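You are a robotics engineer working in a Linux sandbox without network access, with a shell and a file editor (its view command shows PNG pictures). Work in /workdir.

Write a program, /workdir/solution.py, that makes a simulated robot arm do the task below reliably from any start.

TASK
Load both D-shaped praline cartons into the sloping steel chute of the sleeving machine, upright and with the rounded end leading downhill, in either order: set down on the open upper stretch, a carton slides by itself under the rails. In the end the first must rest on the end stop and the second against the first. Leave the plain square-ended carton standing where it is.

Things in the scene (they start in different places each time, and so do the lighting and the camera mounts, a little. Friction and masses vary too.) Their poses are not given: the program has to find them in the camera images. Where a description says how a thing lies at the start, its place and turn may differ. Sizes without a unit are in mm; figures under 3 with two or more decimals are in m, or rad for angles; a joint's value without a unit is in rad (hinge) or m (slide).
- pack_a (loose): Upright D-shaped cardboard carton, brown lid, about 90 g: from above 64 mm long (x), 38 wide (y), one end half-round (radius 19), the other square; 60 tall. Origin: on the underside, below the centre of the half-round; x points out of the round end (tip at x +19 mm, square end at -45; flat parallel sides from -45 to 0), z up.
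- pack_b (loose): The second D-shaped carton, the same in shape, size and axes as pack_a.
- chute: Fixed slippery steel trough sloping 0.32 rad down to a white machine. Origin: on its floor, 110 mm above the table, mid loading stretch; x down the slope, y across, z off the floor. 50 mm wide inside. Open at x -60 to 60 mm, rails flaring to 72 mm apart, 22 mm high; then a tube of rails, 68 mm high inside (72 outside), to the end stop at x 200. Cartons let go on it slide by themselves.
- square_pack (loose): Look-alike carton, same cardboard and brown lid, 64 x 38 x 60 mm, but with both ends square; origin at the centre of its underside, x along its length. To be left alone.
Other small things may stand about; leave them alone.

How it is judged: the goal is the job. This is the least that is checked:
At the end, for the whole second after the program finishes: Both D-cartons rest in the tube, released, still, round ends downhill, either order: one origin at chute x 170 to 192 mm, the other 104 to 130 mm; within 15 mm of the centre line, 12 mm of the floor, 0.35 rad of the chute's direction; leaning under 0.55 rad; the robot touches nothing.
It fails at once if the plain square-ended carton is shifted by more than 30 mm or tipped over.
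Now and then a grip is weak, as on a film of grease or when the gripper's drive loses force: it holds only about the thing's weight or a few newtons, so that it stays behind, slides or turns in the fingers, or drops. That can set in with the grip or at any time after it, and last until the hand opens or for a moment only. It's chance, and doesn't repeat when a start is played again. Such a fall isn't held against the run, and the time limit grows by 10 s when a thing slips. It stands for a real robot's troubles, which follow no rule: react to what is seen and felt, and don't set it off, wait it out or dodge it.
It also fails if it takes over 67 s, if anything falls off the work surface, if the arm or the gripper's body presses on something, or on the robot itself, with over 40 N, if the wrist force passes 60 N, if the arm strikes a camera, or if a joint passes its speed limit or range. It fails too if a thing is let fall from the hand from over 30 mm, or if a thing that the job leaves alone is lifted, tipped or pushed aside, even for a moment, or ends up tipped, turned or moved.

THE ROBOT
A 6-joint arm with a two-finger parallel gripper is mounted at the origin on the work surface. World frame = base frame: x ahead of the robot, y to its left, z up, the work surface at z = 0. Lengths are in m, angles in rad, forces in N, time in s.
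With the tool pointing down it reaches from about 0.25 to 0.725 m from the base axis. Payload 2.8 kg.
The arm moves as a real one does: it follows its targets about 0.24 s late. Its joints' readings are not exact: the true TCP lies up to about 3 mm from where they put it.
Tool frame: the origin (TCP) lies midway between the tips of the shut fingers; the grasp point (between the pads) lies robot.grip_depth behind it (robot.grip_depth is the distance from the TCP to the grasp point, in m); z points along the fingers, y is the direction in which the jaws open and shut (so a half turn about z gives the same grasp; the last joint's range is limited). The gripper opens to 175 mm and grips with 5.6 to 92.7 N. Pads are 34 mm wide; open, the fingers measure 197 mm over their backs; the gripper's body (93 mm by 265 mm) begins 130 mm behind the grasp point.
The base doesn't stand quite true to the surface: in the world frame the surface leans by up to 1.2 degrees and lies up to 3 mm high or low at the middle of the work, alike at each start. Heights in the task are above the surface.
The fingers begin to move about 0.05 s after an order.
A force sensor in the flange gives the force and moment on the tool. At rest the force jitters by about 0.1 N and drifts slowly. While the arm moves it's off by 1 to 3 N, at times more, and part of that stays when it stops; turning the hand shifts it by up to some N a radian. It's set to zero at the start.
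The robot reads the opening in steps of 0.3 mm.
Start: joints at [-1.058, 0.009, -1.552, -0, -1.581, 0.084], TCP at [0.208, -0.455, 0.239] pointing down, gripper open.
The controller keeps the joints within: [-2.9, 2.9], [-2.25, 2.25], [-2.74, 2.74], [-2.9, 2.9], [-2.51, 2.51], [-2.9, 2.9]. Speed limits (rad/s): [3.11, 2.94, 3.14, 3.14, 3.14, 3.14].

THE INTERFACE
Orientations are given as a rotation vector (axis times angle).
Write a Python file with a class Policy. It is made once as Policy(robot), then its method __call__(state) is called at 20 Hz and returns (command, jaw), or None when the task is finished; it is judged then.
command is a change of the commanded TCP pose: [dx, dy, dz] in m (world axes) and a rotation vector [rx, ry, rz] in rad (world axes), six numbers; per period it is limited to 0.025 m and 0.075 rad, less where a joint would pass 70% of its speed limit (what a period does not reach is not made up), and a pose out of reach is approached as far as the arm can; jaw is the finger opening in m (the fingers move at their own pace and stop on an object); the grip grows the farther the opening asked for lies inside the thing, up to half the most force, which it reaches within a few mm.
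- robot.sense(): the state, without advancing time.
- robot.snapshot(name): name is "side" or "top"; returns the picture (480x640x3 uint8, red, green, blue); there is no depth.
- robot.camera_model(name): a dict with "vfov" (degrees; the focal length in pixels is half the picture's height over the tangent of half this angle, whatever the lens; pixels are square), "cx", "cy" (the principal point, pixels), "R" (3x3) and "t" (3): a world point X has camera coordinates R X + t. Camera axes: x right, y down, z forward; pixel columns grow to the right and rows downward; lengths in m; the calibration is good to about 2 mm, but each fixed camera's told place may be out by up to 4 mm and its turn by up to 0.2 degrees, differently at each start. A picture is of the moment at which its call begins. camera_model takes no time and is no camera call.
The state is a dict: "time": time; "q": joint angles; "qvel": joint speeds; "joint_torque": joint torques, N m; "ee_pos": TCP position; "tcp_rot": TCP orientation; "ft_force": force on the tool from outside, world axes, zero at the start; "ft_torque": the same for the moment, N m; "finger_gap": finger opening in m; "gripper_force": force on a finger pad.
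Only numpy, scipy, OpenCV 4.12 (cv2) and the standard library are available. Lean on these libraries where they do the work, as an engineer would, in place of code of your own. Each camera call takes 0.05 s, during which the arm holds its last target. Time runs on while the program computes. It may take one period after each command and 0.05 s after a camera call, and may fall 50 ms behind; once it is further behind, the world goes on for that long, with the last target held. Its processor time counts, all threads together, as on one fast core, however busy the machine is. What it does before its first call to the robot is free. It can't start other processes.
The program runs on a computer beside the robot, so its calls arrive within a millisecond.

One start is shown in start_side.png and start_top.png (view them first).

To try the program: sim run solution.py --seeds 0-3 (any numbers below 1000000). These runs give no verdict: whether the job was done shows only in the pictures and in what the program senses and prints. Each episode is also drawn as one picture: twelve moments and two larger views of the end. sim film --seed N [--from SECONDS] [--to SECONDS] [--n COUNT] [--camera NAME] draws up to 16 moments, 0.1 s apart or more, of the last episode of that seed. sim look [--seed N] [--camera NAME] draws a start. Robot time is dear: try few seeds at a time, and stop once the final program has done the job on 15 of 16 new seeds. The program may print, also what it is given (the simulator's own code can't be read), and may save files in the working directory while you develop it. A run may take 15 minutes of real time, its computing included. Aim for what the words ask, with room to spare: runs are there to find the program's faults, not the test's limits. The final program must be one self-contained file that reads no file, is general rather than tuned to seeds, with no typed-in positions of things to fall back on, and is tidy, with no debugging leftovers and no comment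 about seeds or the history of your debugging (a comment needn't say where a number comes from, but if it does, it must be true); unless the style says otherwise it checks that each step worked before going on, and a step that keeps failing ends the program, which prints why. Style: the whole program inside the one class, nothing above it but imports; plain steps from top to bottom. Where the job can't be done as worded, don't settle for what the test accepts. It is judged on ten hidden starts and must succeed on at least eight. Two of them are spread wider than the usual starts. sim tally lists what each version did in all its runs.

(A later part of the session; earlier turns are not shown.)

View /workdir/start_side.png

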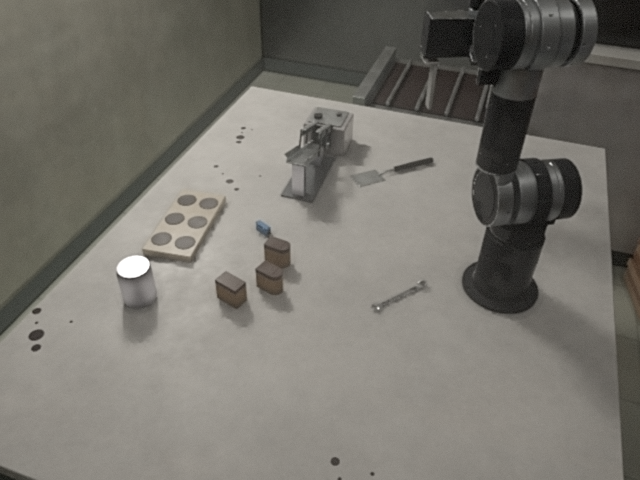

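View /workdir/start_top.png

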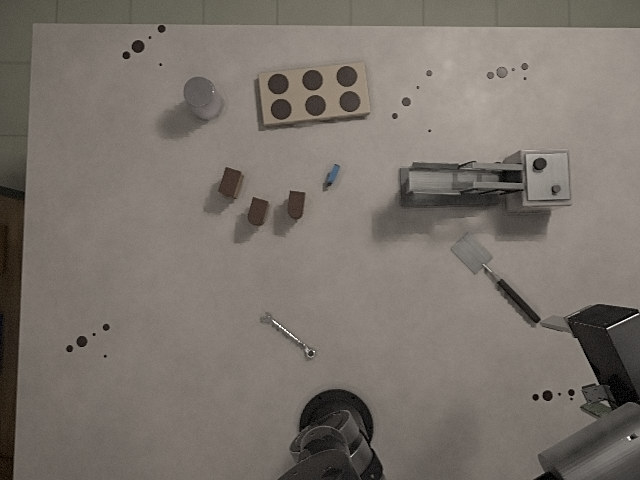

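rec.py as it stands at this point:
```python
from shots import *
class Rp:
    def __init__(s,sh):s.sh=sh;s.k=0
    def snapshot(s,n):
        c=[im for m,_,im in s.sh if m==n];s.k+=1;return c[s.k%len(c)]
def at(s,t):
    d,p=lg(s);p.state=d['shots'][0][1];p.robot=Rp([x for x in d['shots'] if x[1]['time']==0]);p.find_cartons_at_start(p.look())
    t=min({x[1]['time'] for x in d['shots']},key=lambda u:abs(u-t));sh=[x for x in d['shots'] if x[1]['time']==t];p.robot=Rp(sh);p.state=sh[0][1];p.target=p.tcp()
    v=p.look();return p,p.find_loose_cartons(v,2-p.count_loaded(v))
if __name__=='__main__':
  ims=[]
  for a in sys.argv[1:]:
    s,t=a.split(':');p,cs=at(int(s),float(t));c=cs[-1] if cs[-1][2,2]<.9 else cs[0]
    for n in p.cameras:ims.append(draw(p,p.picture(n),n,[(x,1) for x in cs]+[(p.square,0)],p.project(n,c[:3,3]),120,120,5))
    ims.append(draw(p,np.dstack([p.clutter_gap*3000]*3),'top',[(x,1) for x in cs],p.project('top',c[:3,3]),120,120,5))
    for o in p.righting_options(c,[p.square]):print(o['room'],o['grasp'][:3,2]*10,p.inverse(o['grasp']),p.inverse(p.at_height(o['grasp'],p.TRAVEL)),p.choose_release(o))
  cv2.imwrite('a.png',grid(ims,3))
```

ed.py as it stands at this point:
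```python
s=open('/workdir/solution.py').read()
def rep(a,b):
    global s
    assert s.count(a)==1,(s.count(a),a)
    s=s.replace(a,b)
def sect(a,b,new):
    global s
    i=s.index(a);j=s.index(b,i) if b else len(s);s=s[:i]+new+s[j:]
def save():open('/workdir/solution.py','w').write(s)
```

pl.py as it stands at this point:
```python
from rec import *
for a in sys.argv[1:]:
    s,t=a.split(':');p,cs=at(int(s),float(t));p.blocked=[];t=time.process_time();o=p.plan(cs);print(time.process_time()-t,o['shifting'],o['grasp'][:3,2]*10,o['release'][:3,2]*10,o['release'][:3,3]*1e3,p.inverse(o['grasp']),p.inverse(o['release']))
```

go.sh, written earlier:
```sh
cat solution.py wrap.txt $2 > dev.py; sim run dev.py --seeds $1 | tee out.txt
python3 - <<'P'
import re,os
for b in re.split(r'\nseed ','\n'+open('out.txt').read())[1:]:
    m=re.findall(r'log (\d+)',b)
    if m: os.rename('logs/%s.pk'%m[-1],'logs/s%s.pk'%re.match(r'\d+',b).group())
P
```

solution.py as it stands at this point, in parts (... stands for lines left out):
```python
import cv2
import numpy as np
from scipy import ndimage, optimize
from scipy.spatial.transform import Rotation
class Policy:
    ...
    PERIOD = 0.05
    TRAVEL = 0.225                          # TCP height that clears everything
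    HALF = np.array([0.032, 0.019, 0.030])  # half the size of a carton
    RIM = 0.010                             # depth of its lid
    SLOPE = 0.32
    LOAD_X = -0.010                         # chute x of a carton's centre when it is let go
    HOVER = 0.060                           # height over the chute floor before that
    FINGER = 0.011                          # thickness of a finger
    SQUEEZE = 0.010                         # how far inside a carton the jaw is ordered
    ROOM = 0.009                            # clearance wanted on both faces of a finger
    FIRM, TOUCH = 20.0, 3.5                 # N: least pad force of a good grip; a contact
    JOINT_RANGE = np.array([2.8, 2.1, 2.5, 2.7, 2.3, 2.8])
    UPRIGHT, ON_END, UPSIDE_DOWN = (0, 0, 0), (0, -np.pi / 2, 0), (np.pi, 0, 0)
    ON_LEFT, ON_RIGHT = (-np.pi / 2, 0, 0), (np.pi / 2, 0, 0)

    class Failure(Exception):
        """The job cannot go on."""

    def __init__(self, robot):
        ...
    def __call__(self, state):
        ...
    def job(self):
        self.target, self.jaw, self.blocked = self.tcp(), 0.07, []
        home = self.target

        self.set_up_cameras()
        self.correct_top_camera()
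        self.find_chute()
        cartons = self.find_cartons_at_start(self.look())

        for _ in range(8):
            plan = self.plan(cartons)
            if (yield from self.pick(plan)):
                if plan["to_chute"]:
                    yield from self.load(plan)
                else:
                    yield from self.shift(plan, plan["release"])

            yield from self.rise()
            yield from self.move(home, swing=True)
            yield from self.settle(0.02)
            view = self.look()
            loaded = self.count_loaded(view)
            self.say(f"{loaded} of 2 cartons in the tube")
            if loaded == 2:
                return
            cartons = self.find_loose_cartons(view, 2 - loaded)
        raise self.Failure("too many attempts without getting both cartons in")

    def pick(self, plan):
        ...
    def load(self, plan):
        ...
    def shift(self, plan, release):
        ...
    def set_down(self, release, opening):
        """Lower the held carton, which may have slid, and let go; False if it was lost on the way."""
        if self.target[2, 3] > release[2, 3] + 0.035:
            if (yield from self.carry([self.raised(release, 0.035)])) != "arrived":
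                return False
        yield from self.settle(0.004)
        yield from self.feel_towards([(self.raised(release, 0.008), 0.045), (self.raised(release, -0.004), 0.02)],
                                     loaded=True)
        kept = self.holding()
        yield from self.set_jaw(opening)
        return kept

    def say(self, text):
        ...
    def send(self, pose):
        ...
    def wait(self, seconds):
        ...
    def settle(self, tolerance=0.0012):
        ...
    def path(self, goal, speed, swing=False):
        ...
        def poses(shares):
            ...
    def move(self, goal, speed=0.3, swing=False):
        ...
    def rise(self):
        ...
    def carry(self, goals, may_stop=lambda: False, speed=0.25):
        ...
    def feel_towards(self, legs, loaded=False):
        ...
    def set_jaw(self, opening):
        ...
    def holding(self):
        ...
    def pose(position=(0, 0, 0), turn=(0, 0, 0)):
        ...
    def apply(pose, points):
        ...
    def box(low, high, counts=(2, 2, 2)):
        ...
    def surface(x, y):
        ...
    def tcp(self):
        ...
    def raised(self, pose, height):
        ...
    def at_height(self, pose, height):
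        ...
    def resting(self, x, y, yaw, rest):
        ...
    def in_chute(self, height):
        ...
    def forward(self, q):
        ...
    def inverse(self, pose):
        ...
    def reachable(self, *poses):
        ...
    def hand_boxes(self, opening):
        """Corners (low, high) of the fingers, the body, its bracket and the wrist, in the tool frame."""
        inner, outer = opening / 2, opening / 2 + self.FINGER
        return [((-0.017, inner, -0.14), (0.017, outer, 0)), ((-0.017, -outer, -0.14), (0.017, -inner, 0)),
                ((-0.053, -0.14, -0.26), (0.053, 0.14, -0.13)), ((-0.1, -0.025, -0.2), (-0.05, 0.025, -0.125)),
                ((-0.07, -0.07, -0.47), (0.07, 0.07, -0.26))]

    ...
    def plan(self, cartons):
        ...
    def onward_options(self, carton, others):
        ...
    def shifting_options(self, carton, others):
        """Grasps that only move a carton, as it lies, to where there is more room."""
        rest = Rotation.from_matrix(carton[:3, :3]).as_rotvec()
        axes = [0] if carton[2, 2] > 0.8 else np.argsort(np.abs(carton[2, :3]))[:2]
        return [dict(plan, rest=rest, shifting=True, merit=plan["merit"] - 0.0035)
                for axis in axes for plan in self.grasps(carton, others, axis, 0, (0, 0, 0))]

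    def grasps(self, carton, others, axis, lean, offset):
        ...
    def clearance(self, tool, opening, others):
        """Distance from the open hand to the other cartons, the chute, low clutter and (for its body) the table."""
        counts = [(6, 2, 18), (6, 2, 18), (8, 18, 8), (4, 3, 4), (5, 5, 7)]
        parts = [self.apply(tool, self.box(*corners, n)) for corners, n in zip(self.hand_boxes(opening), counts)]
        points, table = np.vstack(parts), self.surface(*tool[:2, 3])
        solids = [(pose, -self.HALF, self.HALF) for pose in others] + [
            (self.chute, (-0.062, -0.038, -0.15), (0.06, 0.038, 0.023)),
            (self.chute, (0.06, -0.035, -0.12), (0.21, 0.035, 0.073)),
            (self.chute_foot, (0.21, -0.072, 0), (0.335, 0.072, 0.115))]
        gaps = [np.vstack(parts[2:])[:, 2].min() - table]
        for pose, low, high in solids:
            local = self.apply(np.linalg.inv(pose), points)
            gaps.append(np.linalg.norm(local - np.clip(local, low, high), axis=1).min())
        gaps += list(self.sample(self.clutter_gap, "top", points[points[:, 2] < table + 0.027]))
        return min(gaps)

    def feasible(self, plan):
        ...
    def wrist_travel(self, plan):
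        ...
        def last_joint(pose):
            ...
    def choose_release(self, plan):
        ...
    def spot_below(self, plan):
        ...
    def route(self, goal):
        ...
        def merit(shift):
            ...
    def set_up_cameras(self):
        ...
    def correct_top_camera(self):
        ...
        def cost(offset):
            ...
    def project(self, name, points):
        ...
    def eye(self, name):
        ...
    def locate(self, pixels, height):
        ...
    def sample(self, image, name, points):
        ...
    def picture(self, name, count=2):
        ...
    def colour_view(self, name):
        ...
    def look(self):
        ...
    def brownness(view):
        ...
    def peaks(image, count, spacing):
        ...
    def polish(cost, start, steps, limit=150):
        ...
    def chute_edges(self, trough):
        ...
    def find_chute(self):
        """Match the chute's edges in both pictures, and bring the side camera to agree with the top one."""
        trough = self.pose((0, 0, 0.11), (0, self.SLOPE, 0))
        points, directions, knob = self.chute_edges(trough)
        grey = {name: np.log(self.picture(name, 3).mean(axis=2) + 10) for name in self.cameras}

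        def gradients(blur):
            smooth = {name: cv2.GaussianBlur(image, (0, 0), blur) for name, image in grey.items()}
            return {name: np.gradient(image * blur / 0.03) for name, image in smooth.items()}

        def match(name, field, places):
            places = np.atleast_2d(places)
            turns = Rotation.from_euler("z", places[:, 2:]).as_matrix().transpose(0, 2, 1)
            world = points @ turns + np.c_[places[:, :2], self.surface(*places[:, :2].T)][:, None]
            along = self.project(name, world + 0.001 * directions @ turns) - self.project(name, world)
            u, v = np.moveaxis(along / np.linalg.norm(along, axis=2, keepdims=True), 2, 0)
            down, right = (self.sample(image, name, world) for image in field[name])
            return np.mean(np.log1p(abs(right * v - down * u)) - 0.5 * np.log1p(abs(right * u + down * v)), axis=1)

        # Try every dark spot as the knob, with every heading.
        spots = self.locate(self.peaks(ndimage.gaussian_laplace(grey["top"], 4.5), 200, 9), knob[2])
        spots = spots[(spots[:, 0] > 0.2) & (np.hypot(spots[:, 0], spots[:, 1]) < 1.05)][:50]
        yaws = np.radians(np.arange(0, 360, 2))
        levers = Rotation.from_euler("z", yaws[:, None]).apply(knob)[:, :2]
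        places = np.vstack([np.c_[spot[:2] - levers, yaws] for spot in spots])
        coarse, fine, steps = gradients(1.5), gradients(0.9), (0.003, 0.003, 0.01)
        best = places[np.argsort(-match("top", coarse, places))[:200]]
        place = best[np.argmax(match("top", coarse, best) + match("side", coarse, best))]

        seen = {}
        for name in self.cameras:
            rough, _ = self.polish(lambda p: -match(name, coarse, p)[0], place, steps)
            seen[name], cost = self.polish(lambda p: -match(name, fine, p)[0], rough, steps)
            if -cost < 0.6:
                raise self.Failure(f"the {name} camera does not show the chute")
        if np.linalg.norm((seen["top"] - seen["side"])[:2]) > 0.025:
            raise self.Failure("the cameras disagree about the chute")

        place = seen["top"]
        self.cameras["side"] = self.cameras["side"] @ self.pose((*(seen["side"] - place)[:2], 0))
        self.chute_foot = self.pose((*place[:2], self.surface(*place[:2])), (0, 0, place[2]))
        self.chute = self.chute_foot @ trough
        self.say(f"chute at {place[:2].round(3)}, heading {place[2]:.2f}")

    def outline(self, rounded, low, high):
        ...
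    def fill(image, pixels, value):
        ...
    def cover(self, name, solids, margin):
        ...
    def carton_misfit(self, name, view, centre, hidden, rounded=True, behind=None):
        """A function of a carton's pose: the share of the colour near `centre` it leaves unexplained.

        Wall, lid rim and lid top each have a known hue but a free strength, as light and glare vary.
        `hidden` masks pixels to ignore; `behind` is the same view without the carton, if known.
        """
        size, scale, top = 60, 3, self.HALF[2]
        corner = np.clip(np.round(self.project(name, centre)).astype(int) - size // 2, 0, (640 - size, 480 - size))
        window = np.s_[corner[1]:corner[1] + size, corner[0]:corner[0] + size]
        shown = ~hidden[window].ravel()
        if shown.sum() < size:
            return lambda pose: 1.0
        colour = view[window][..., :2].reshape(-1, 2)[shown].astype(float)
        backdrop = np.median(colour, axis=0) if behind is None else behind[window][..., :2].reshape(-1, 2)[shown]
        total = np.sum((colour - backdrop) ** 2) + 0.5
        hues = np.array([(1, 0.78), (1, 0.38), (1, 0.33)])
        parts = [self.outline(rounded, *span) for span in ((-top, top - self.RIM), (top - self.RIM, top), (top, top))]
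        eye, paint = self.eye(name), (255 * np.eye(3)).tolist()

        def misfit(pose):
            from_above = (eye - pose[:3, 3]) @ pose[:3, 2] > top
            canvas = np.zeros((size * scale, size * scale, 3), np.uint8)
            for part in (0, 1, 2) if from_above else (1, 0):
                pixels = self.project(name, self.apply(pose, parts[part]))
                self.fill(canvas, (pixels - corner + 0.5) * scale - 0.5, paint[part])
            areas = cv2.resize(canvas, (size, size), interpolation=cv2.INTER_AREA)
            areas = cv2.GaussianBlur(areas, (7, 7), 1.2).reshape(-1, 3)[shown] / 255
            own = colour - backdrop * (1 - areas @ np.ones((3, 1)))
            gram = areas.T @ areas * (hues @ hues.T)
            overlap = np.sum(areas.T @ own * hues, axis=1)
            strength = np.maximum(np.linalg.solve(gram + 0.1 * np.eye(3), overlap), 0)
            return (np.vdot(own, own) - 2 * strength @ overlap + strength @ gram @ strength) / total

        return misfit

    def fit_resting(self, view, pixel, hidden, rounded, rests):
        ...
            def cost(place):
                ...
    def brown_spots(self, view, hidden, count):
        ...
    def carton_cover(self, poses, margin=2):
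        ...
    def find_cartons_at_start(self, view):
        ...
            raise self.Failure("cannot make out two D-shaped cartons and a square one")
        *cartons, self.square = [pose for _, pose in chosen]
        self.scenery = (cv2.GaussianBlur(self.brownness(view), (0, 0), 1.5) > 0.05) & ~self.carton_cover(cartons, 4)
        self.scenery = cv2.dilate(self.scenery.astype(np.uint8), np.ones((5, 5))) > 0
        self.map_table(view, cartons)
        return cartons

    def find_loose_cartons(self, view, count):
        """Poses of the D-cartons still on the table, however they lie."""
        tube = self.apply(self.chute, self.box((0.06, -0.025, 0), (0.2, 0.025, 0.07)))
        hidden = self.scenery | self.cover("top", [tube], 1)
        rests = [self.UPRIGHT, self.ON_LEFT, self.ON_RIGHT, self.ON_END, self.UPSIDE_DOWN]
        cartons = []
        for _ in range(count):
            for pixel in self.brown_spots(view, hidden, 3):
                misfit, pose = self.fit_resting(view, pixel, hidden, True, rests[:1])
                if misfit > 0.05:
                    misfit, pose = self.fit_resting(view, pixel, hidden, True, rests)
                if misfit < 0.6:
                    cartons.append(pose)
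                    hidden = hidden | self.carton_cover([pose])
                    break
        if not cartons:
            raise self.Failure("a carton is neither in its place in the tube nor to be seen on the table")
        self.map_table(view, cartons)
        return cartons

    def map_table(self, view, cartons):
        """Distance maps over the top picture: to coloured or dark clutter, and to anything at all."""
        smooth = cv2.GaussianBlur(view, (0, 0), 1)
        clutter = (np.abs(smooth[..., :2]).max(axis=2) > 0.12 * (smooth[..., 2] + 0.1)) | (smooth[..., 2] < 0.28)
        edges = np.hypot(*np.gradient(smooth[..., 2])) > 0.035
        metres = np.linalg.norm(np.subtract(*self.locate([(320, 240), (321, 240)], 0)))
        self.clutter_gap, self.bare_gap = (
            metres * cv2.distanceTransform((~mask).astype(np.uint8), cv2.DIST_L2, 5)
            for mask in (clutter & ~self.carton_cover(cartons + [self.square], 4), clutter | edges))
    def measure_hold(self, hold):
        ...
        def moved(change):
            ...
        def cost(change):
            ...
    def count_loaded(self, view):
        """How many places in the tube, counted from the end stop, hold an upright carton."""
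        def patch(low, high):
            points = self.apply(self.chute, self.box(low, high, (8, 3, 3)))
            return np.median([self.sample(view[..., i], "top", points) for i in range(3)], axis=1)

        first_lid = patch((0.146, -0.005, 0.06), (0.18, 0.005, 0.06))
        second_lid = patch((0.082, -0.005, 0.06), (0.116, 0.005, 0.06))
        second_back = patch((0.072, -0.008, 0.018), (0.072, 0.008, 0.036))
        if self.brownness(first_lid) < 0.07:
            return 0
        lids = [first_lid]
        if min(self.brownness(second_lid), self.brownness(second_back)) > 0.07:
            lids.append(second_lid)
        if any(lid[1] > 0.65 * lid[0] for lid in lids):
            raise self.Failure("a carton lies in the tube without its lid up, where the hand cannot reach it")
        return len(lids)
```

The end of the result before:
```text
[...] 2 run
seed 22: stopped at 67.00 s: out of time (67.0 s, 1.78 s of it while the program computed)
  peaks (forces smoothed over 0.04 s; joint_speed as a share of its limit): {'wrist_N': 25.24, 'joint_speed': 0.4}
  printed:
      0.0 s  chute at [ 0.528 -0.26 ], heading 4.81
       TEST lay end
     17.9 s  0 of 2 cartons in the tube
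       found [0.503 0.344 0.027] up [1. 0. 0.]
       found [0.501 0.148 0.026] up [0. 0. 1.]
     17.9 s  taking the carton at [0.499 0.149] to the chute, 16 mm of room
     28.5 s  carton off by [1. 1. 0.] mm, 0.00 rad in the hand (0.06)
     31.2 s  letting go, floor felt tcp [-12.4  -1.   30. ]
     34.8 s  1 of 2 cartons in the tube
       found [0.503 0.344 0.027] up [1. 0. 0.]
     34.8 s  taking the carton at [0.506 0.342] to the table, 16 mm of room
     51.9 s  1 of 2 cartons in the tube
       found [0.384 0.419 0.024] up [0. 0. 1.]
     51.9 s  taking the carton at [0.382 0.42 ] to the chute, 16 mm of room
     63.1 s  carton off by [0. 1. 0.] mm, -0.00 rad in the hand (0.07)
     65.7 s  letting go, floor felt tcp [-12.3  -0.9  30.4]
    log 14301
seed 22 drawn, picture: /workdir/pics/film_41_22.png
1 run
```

```bash
cd /workdir; sim film --seed 20 --from 36 --to 48 --n 12 --camera side; sed -i 's/(self.raised(release, 0.008), 0.045), (self.raised(release, -0.004), 0.02)/(self.raised(release, 0.012), 0.04), (self.raised(release, -0.004), 0.018)/' solution.py; (echo "LO,HI=.72,.99"; cat drop.txt) > d1.txt; bash go.sh 24-27 d1.txt; ls -t pics | head
```

```text
picture: /workdir/pics/part_0_20.png
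seed 24: ran (30.15 s, 2.35 s of it while the program computed)
  peaks (forces smoothed over 0.04 s; joint_speed as a share of its limit): {'wrist_N': 17.98, 'joint_speed': 0.55}
  printed:
      0.0 s  chute at [ 0.597 -0.087], heading 4.72
      0.0 s  taking the carton at [0.423 0.294] to the chute, 16 mm of room
       TEST DROP 33 46 10.0667
     10.2 s  the carton slipped out of the fingers
     13.1 s  0 of 2 cartons in the tube
       found [ 0.55  -0.001  0.027] up [0. 0. 1.]
       found [0.505 0.086 0.027] up [0. 0. 1.]
     13.1 s  taking the carton at [0.504 0.085] to the chute, 7 mm of room
     22.7 s  carton off by [ 2.  2. -2.] mm, 0.00 rad in the hand (0.07)
     25.4 s  letting go, floor felt tcp [-14.2  -1.2  32. ]
     28.2 s  1 of 2 cartons in the tube
       found [ 0.55  -0.001  0.027] up [0. 0. 1.]
    Gave up: no carton is within reach and clear of other things
    log 16663
seed 25: ran (32.41 s, 2.21 s of it while the program computed)
  peaks (forces smoothed over 0.04 s; joint_speed as a share of its limit): {'wrist_N': 17.97, 'joint_speed': 0.47}
  printed:
      0.0 s  chute at [ 0.449 -0.062], heading 4.75
      0.0 s  taking the carton at [0.509 0.242] to the chute, 16 mm of room
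       TEST DROP 31 33 9.9583
     10.1 s  the carton slipped out of the fingers
     13.2 s  0 of 2 cartons in the tube
       found [0.509 0.015 0.029] up [1. 0. 0.]
       found [0.405 0.381 0.025] up [0. 0. 1.]
     13.2 s  taking the carton at [0.406 0.38 ] to the chute, 16 mm of room
     24.4 s  carton off by [ 3.  1. -0.] mm, -0.00 rad in the hand (0.08)
     27.0 s  letting go, floor felt tcp [-15.6  -0.4  30.7]
     30.6 s  1 of 2 cartons in the tube
       found [0.509 0.015 0.029] up [1. 0. 0.]
    Gave up: no carton is within reach and clear of other things
    log 16669
seed 26: ran (30.94 s, 1.14 s of it while the program computed)
  peaks (forces smoothed over 0.04 s; joint_speed as a share of its limit): {'wrist_N': 11.5, 'joint_speed': 0.54}
  printed:
      0.0 s  chute at [ 0.549 -0.188], heading 4.84
      0.0 s  taking the carton at [0.475 0.15 ] to the chute, 16 mm of room
       TEST DROP 50 58 11.1333
     11.3 s  the carton slipped out of the fingers
     13.4 s  1 of 2 cartons in the tube
       found [0.555 0.256 0.025] up [0. 0. 1.]
     13.4 s  taking the carton at [0.556 0.255] to the chute, 16 mm of room
     23.0 s  carton off by [ 7. -2.  4.] mm, -0.00 rad in the hand (0.13)
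     25.8 s  letting go, floor felt tcp [-18.9   2.3  30.2]
     29.4 s  2 of 2 cartons in the tube
    log 16665
seed 27: ran (46.43 s, 2.03 s of it while the program computed)
  peaks (forces smoothed over 0.04 s; joint_speed as a share of its limit): {'wrist_N': 18.78, 'joint_speed': 0.35}
  printed:
      0.0 s  chute at [ 0.478 -0.164], heading 4.61
      0.0 s  taking the carton at [0.535 0.151] to the chute, 16 mm of room
       TEST DROP 44 54 10.6333
     10.8 s  the carton slipped out of the fingers
     12.8 s  0 of 2 cartons in the tube
       found [0.484 0.33  0.025] up [0. 0. 1.]
       found [ 0.689 -0.26   0.029] up [0. 0. 1.]
     12.8 s  taking the carton at [ 0.688 -0.259] to the chute, 16 mm of room
     22.3 s  carton off by [-2.  3.  3.] mm, 0.00 rad in the hand (0.08)
     25.1 s  letting go, floor felt tcp [-9.7 -2.4 28.7]
     28.6 s  1 of 2 cartons in the tube
       found [0.484 0.329 0.025] up [0. 0. 1.]
     28.6 s  taking the carton at [0.485 0.331] to the chute, 12 mm of room
     38.8 s  carton off by [2. 2. 2.] mm, -0.00 rad in the hand (0.07)
     41.4 s  letting go, floor felt tcp [-13.8  -1.6  30.2]
     44.9 s  2 of 2 cartons in the tube
    log 16667
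seed 24 drawn, picture: /workdir/pics/film_45_24.png
seed 25 drawn, picture: /workdir/pics/film_45_25.png
seed 26 drawn, picture: /workdir/pics/film_45_26.png
seed 27 drawn, picture: /workdir/pics/film_45_27.png
4 run
film_45_27.png
film_45_26.png
film_45_25.png
film_45_24.png
part_0_20.png
film_41_22.png
film_40_21.png
film_40_20.png
film_38_23.png
film_38_22.png
```

View /workdir/pics/part_0_20.png

```bash
cd /workdir; sed -i '/for o in p.righting/d' rec.py; python3 rec.py 24:28.2 25:30.6 26:13.4
```

View /workdir/a.png

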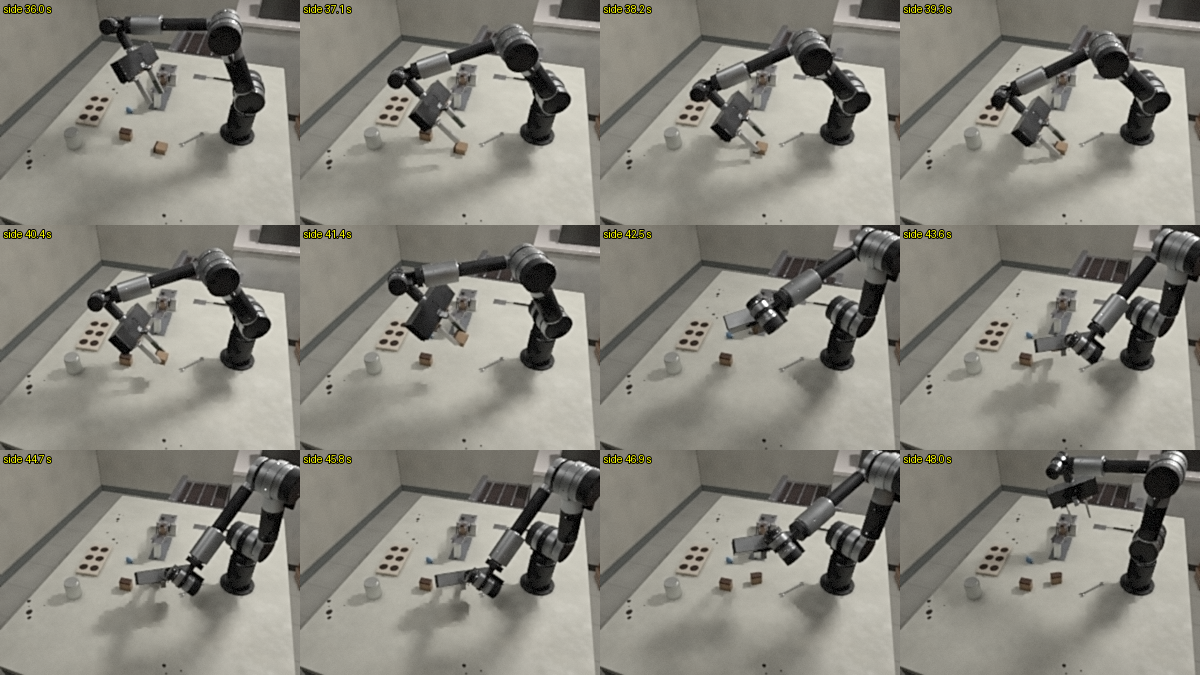

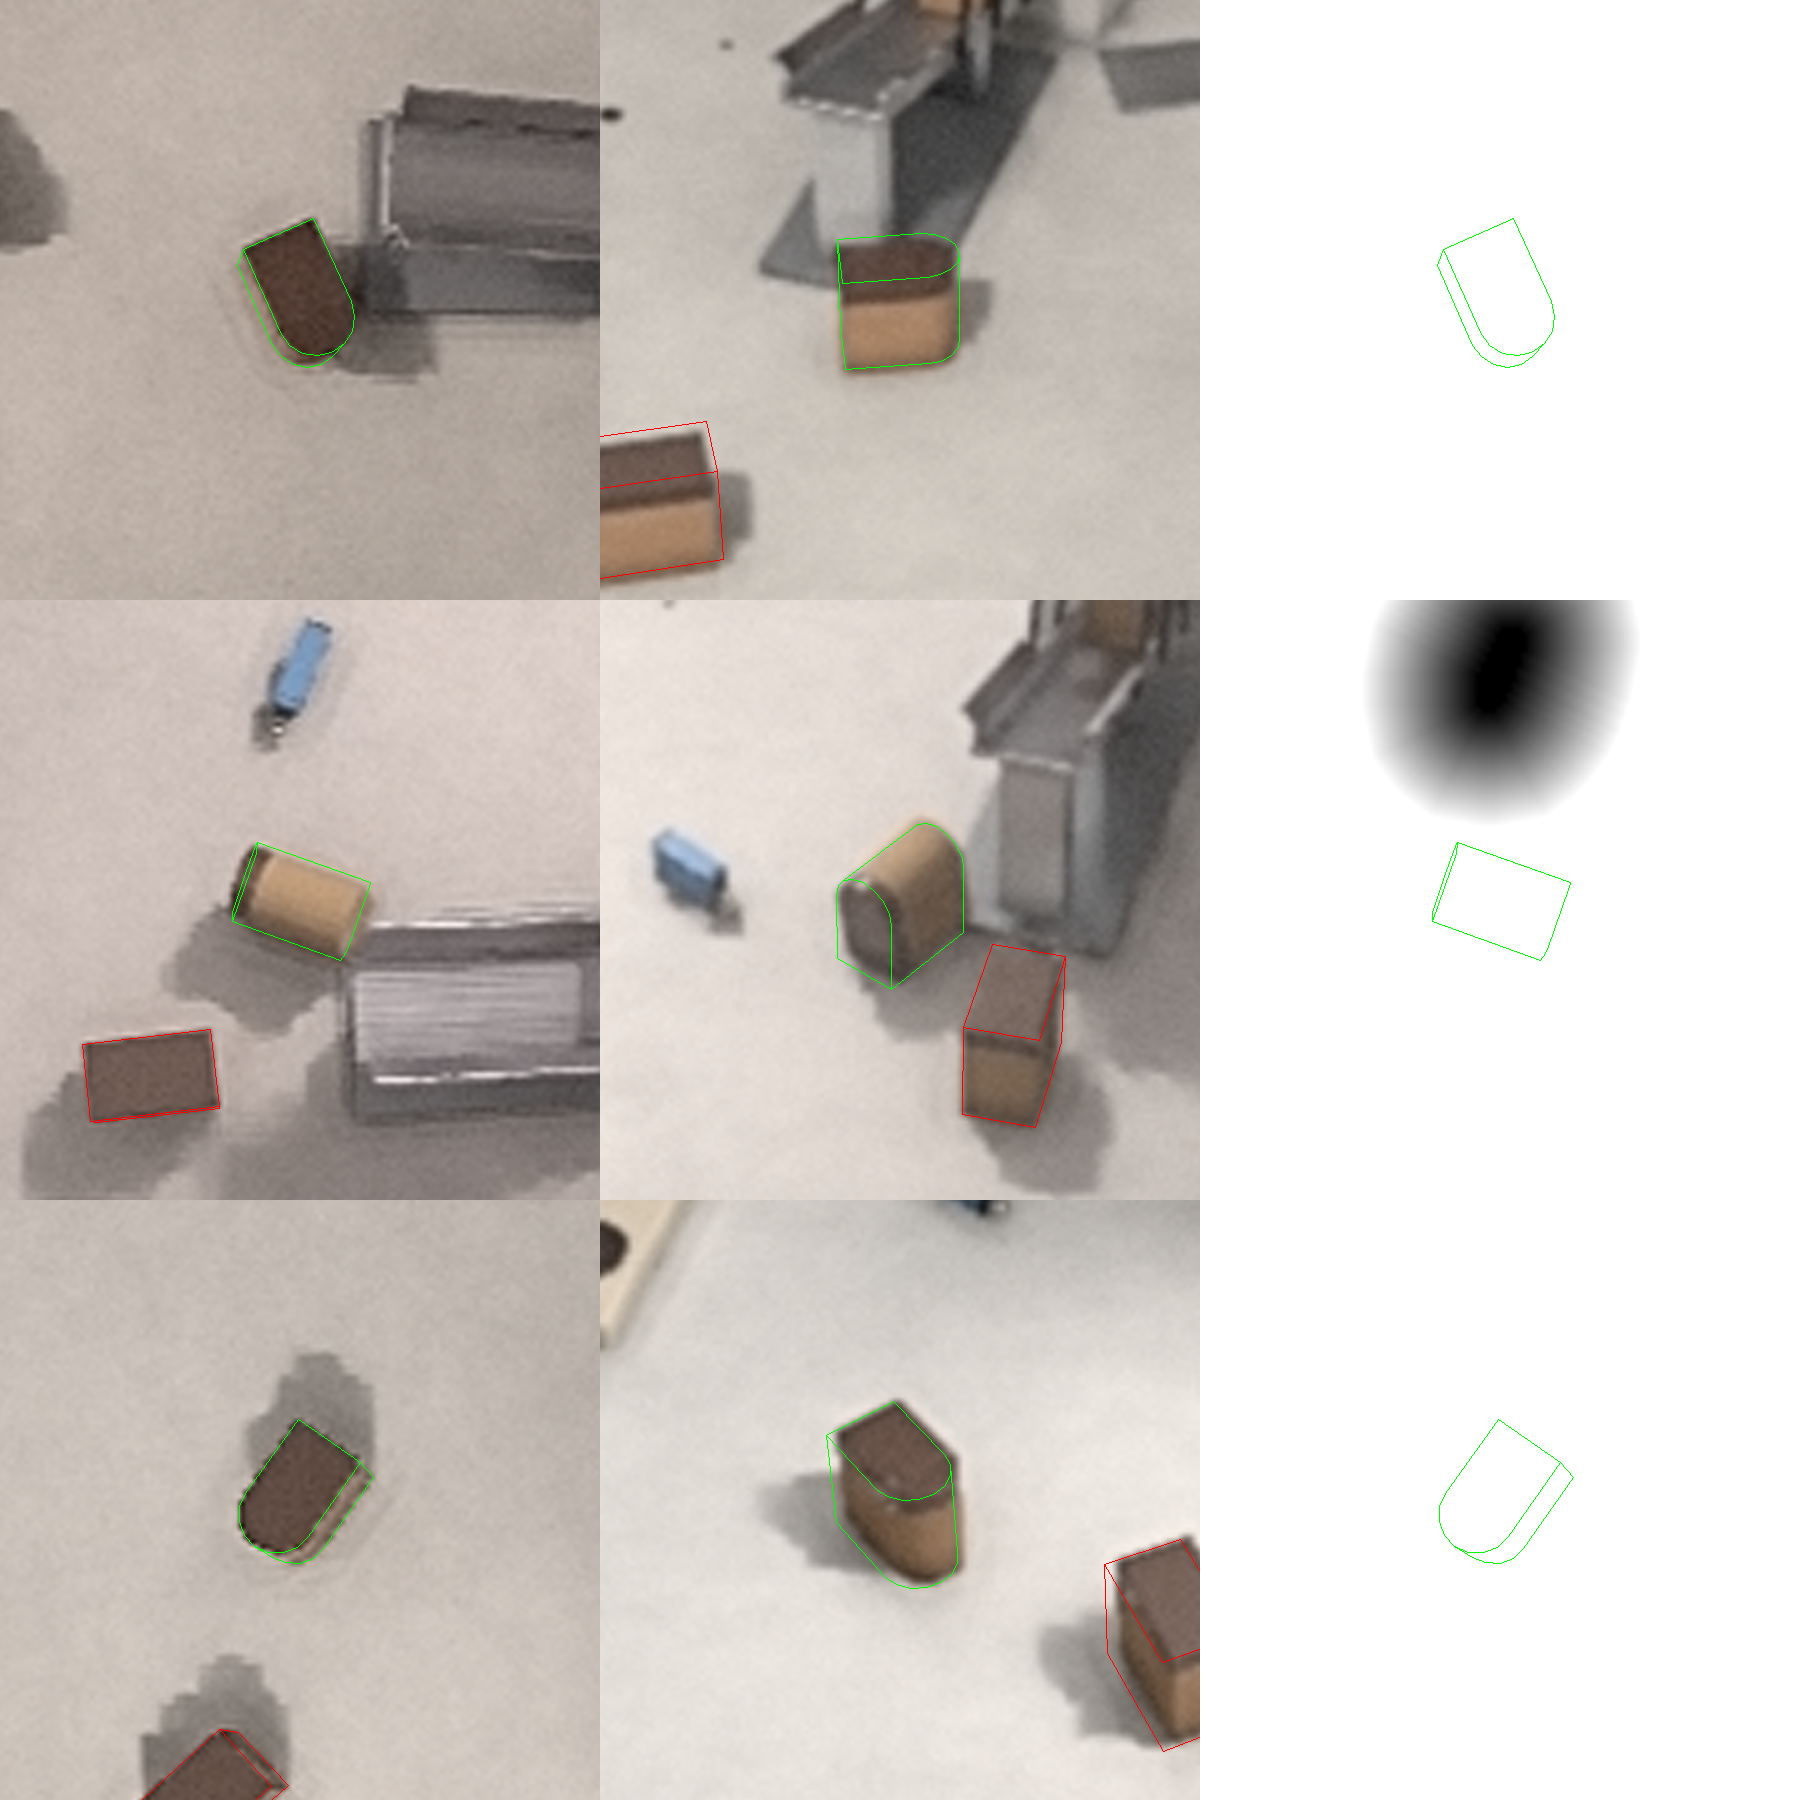

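```bash
cd /workdir; python3 - <<'E'
from ed import *
sect("        solids = [(pose, -self.HALF","        gaps = [np.vstack",'''        solids = [(pose, -self.HALF, self.HALF) for pose in others]
        solids += [(self.chute_foot, (x0, -y, 0), (x1, y, z)) for x0, x1, y, z in self.CHUTE_BLOCKS]
''')
rep("    UPRIGHT, ON_END","""    # Boxes (from x, to x, half width, height) that enclose the chute and its machine.
    CHUTE_BLOCKS = [(-0.058, 0.2, 0.051, 0.003), (-0.058, 0.0, 0.038, 0.151), (0.0, 0.065, 0.038, 0.134),
                    (0.055, 0.21, 0.035, 0.16), (0.21, 0.335, 0.072, 0.115)]
    UPRIGHT, ON_END""")
rep("((-0.053, -0.14, -0.26), (0.053, 0.14, -0.13))","((-0.05, -0.137, -0.26), (0.05, 0.137, -0.137))")
rep('''merit=plan["merit"] - 0.0035)
                for axis in axes for plan in self.grasps(carton, others, axis, 0, (0, 0, 0))]''','''merit=plan["merit"] - 0.0035 - 0.002 * abs(lean))
                for axis in axes for lean in (0, 0.35, -0.35)
                for plan in self.grasps(carton, others, axis, lean, (0, 0, 0))]''')
save()
E
OMP_NUM_THREADS=1 python3 pl.py 24:28.2 25:30.6
cat > ch.py <<'E'
from rec import *
ims=[]
for s in map(int,sys.argv[1:]):
    d,p=lg(s);p.robot=Rp([x for x in d['shots'] if x[1]['time']==0])
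    P=p.apply(p.chute_foot,p.chute_edges(p.pose((0,0,.11),(0,.32,0)))[0])
    for n in p.cameras:
        u=p.project(n,P);c=(u.max(0)+u.min(0))/2;w=190 if n=='top' else 100;im=crop(p.picture(n),c,w,120,6)
        for x in (u-c+[w/2,60])*6:cv2.circle(im,tuple(np.round(x).astype(int)),2,(0,0,255),-1)
        ims.append(im)
cv2.imwrite('a.png',np.vstack([np.hstack(ims[i:i+2]) for i in range(0,len(ims),2)]))
E
python3 ch.py 26 24
```

View /workdir/a.png

```text
 28.2 s  taking the carton at [ 0.6 -0. ] to the table, 12 mm of room
0.09099571600000012 True [  0.   0. -10.] [  0.   0. -10.] [460.   80.   26.8] [ 0.1  0.3 -1.7  0.  -1.2  1.2] [ 0.3  0.  -2.   0.  -1.1  1.4]
 30.6 s  taking the carton at [0.5 0. ] to the table, 12 mm of room
0.09827631399999959 False [-2.5 -6.6 -7.1] [ 6.2 -3.6 -7. ] [560.  140.   22.2] [ 0.5  0.7 -1.4 -0.5 -1.7 -0.6] [ 0.8  0.1 -2.2 -1.1 -0.9  2.1]
```

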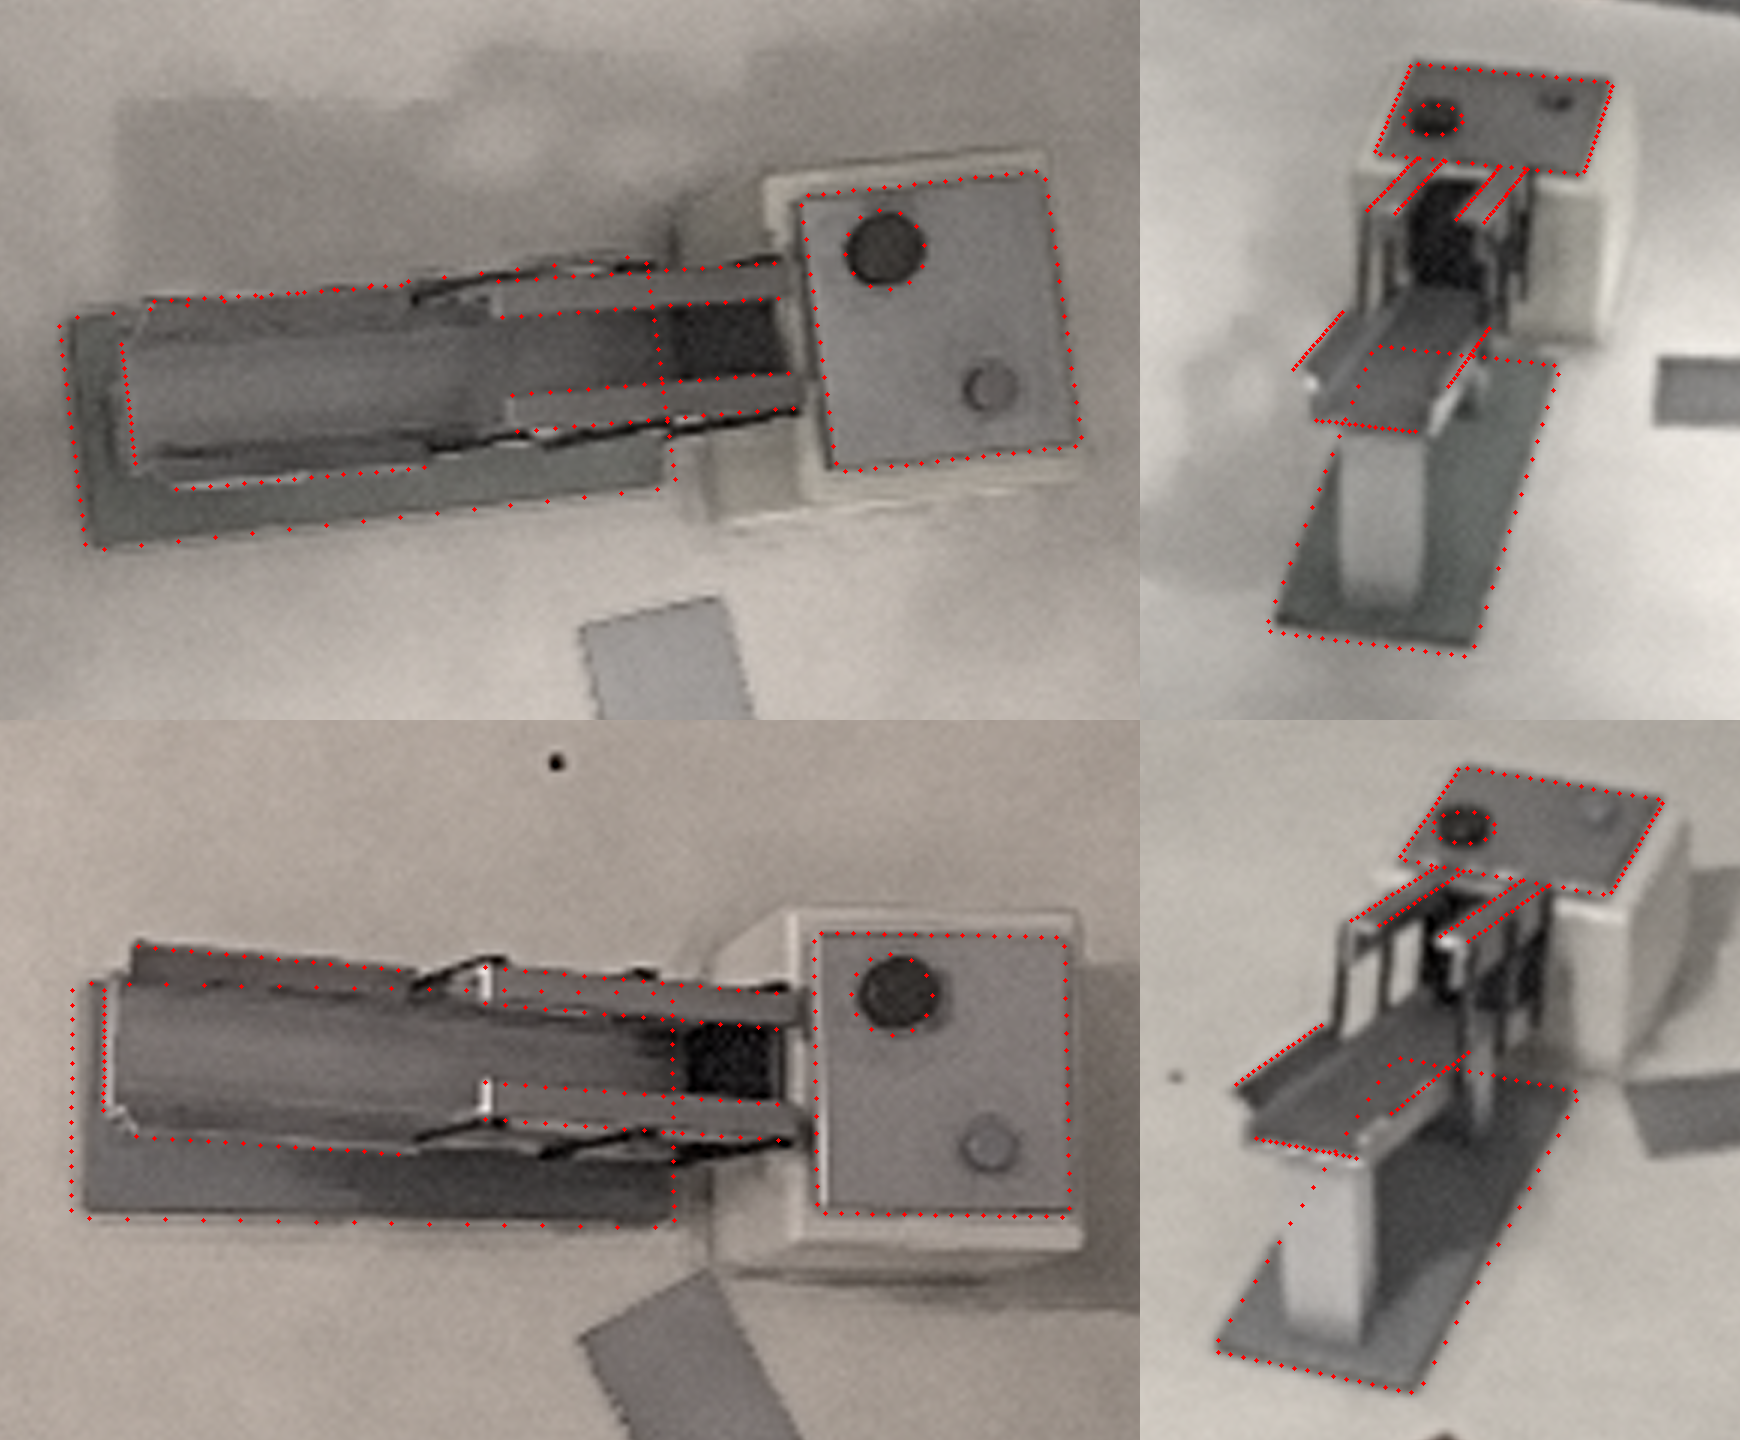

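```bash
cd /workdir; python3 - <<'E'
from ed import *
rep("total = np.sum((colour - backdrop) ** 2) + 0.5","total = np.sum((colour - backdrop) ** 2)")
rep("            return (np.vdot(own, own) - 2 * strength @ overlap + strength @ gram @ strength) / total",
"            left = np.vdot(own, own) - 2 * strength @ overlap + strength @ gram @ strength\n            return (left + faint) / (total + faint)")
rep("size, scale, top = 60, 3, self.HALF[2]","size, scale, faint, top = 60, 3, 0.2, self.HALF[2]")
sect("    def find_loose_cartons","        if not cartons:",'''    def find_loose_cartons(self, view, count):
        """Poses of the D-cartons still on the table, however they lie."""
        tube = self.apply(self.chute, self.box((0.06, -0.025, 0), (0.2, 0.025, 0.07)))
        stretch = self.apply(self.chute, self.box((-0.05, -0.025, 0.02), (0.06, 0.025, 0.04)))
        hidden, on_stretch = self.scenery | self.cover("top", [tube], 3), self.cover("top", [stretch], 0)
        smooth = cv2.GaussianBlur(view, (0, 0), 2)
        cartons = []
        for _ in range(count):
            for column, row in self.brown_spots(view, hidden, 3):
                colour = smooth[row, column]
                if self.brownness(colour) < 0.06:
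                    continue
                rests = [self.UPRIGHT]
                if colour[1] > 0.45 * colour[0]:
                    rests += [self.ON_LEFT, self.ON_RIGHT, self.ON_END, self.UPSIDE_DOWN]
                if not on_stretch[row, column]:
                    misfit, pose = self.fit_resting(view, (column, row), hidden, True, rests)
                    if misfit < 0.6:
                        cartons.append(pose)
                        hidden = hidden | self.carton_cover([pose])
                        break
                elif self.brownness(colour) > 0.12:
                    raise self.Failure("a carton is stuck on the chute's open stretch")
''')
rep('''        lids = [first_lid]
        if min(self.brownness(second_lid), self.brownness(second_back)) > 0.07:
            lids.append(second_lid)
        if any(lid[1] > 0.65 * lid[0] for lid in lids):
''','''        if min(self.brownness(second_lid), self.brownness(second_back)) < 0.07:
            return 1
        if any(lid[1] > 0.65 * lid[0] for lid in (first_lid, second_lid)):
''')
rep("        return len(lids)","        return 2")
rep('''        home = self.target

''','''
''')
rep('''        self.find_chute()
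''','''        if not self.find_chute():
            self.say("no clear view of the chute, turning the arm aside")
            yield from self.move(self.pose(turn=(0, 0, -0.4)) @ self.target, swing=True)
            yield from self.settle()
            if not self.find_chute():
                raise self.Failure("the cameras do not show the chute")
        home = self.target
''')
sect("        seen = {}","        place = seen",'''        seen, scores = {}, []
        for name in self.cameras:
            rough, _ = self.polish(lambda p: -match(name, coarse, p)[0], place, steps)
            seen[name], cost = self.polish(lambda p: -match(name, fine, p)[0], rough, steps)
            scores.append(-cost)
        self.scores = scores
        if np.mean(scores) < 0.78 or np.linalg.norm((seen["top"] - seen["side"])[:2]) > 0.025:
            return False

''')
rep('''heading {place[2]:.2f}")
''','''heading {place[2]:.2f}")
        return True
''')
rep('"""Match the chute\'s edges in both pictures, and bring the side camera to agree with the top one."""','"""Match the chute\'s edges in both pictures and bring the side camera into line; True if found."""')
save()
E
cat > mc.py <<'E'
from rec import *
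import io,contextlib
np.set_printoptions(precision=2)
def quiet(f,*a):
    with contextlib.redirect_stdout(io.StringIO()):return f(*a)
for s in range(16):
    p=mk(s);quiet(p.find_chute);a=np.array(p.scores);u=p.project('top',p.apply(p.chute_foot,np.array([.27,0,.11])))
    c=p.find_cartons_at_start(p.look());m=[(round(float(a[0]),2),round(float(b[0]),2)) for a,b in p.debug]
    l=p.find_loose_cartons(p.views['top'],2);ok=[min(np.abs(x-y).max() for y in c) for x in l]
    q=mk(s);q.robot.d['top']['img']=[cv2.circle(i.copy(),tuple(int(v) for v in u),28,(60,60,60),-1) for i in q.robot.d['top']['img']];r=quiet(q.find_chute)
    print(s,a,m,np.array(ok),'masked',r,np.array(q.scores),np.abs(q.chute-p.chute).max().round(3) if r else '')
rng=np.random.default_rng(0);p=mk(0);p.clutter_gap=np.ones((480,640),'f');p.bare_gap=p.clutter_gap;home=p.target;import collections;C=collections.Counter()
for k in range(300):
    x,y,a=rng.uniform(.38,.73),rng.uniform(-.3,.03),4.75+rng.uniform(-.45,.45)
    p.chute_foot=p.pose((x,y,-.002),(0,0,a));p.chute=p.chute_foot@p.pose((0,0,.11),(0,.32,0));P=[]
    while len(P)<3:
        c=rng.uniform((.32,-.05),(.64,.46)) if not P or rng.random()<.5 else P[-1][:2,3]+rng.normal(0,.07,2)
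        if .33<np.linalg.norm(c)<.72 and c[1]>-.05 and all(np.linalg.norm(c-o[:2,3])>.075 for o in P) and p.apply(np.linalg.inv(p.chute_foot),np.r_[c,0])[0]<-.11:P.append(p.resting(*c,rng.uniform(0,6.3),p.UPRIGHT))
    p.square=P.pop(rng.integers(3));p.blocked=[]
    try:
        while P:
            o=quiet(p.plan,P);c=o['grasp']@np.linalg.inv(o['hold']);P=[x for x in P if not np.allclose(x,c)]
            if not o['to_chute']:C['shift']+=1;P.append(o['release']@np.linalg.inv(o['hold']));continue
            C['room%d'%min(9,o['room']*1e3)]+=1
            if k%5==0:
                p.target=p.at_height(o['grasp'],p.TRAVEL);T=[]
                for g in p.route(p.in_chute(p.HOVER)@o['hold']):T+=list(p.path(g,.25));p.target=g
                Q=[p.inverse(t) for t in T[::3]]
                if any(q is None for q in Q):C['unreach']+=1;print('path',x,y,a)
                elif np.abs(np.diff(Q,axis=0)).max()/.15>2.1 or np.abs(Q).max()>2.85:C['fast']+=1
                p.target=home;sw=p.path(p.at_height(o['grasp'],p.TRAVEL),.46,True);C['low']+=sw[:,2,3].min()<.2
        C['ok']+=1
    except p.Failure as e:print(k,'%.2f %.2f %.2f r=%.2f'%(x,y,a,np.hypot(x,y)),[c[:2,3] for c in P],p.square[:2,3],e)
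print(C)
E
OMP_NUM_THREADS=1 timeout 1500 python3 mc.py
```

```text
0 [1.06 1.16] [(0.08, 0.1), (0.1, 0.11), (0.11, 0.1)] [0. 0.] masked False [0.41 0.49] 
1 [1.14 1.19] [(0.08, 0.1), (0.1, 0.11), (0.1, 0.09)] [0. 0.] masked False [0.37 0.53] 
2 [1.26 1.22] [(0.1, 0.12), (0.1, 0.12), (0.11, 0.1)] [0. 0.] masked False [0.41 0.53] 
3 [1.14 1.17] [(0.12, 0.14), (0.1, 0.11), (0.12, 0.11)] [0. 0.] masked False [0.39 0.67] 
4 [1.07 1.08] [(0.13, 0.15), (0.14, 0.16), (0.11, 0.09)] [0. 0.] masked False [0.41 0.54] 
5 [1.29 1.33] [(0.1, 0.13), (0.1, 0.12), (0.11, 0.1)] [0. 0.] masked False [0.51 0.52] 
6 [0.99 1.14] [(0.12, 0.14), (0.16, 0.17), (0.16, 0.15)] [0. 0.] masked False [0.45 0.42] 
7 [1.24 1.14] [(0.09, 0.11), (0.11, 0.12), (0.11, 0.1)] [0. 0.] masked False [0.45 0.5 ] 
8 [1.1  0.88] [(0.09, 0.11), (0.12, 0.14), (0.13, 0.12)] [0. 0.] masked False [0.51 0.52] 
9 [1.03 1.05] [(0.13, 0.16), (0.13, 0.14), (0.15, 0.14)] [0.   0.01] masked False [0.38 0.34] 
10 [1.04 1.  ] [(0.13, 0.15), (0.16, 0.18), (0.18, 0.17)] [0. 0.] masked False [0.4  0.44] 
11 [1.12 1.  ] [(0.11, 0.12), (0.11, 0.12), (0.13, 0.11)] [0. 0.] masked False [0.38 0.43] 
12 [1.46 1.14] [(0.07, 0.1), (0.09, 0.11), (0.09, 0.08)] [0. 0.] masked False [0.64 0.6 ] 
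13 [0.98 1.24] [(0.17, 0.18), (0.21, 0.22), (0.17, 0.15)] [0. 0.] masked False [0.3  0.58] 
14 [1.31 1.21] [(0.09, 0.12), (0.11, 0.14), (0.11, 0.1)] [0.   0.01] masked False [0.56 0.64] 
15 [1.43 1.1 ] [(0.19, 0.21), (0.17, 0.18), (0.16, 0.14)] [0. 0.] masked True [1.09 1.1 ] 0.001
Counter({'room9': 595, 'ok': 300, 'shift': 6, 'room8': 2, 'room6': 2, 'room7': 1, 'low': np.int64(0)})
```

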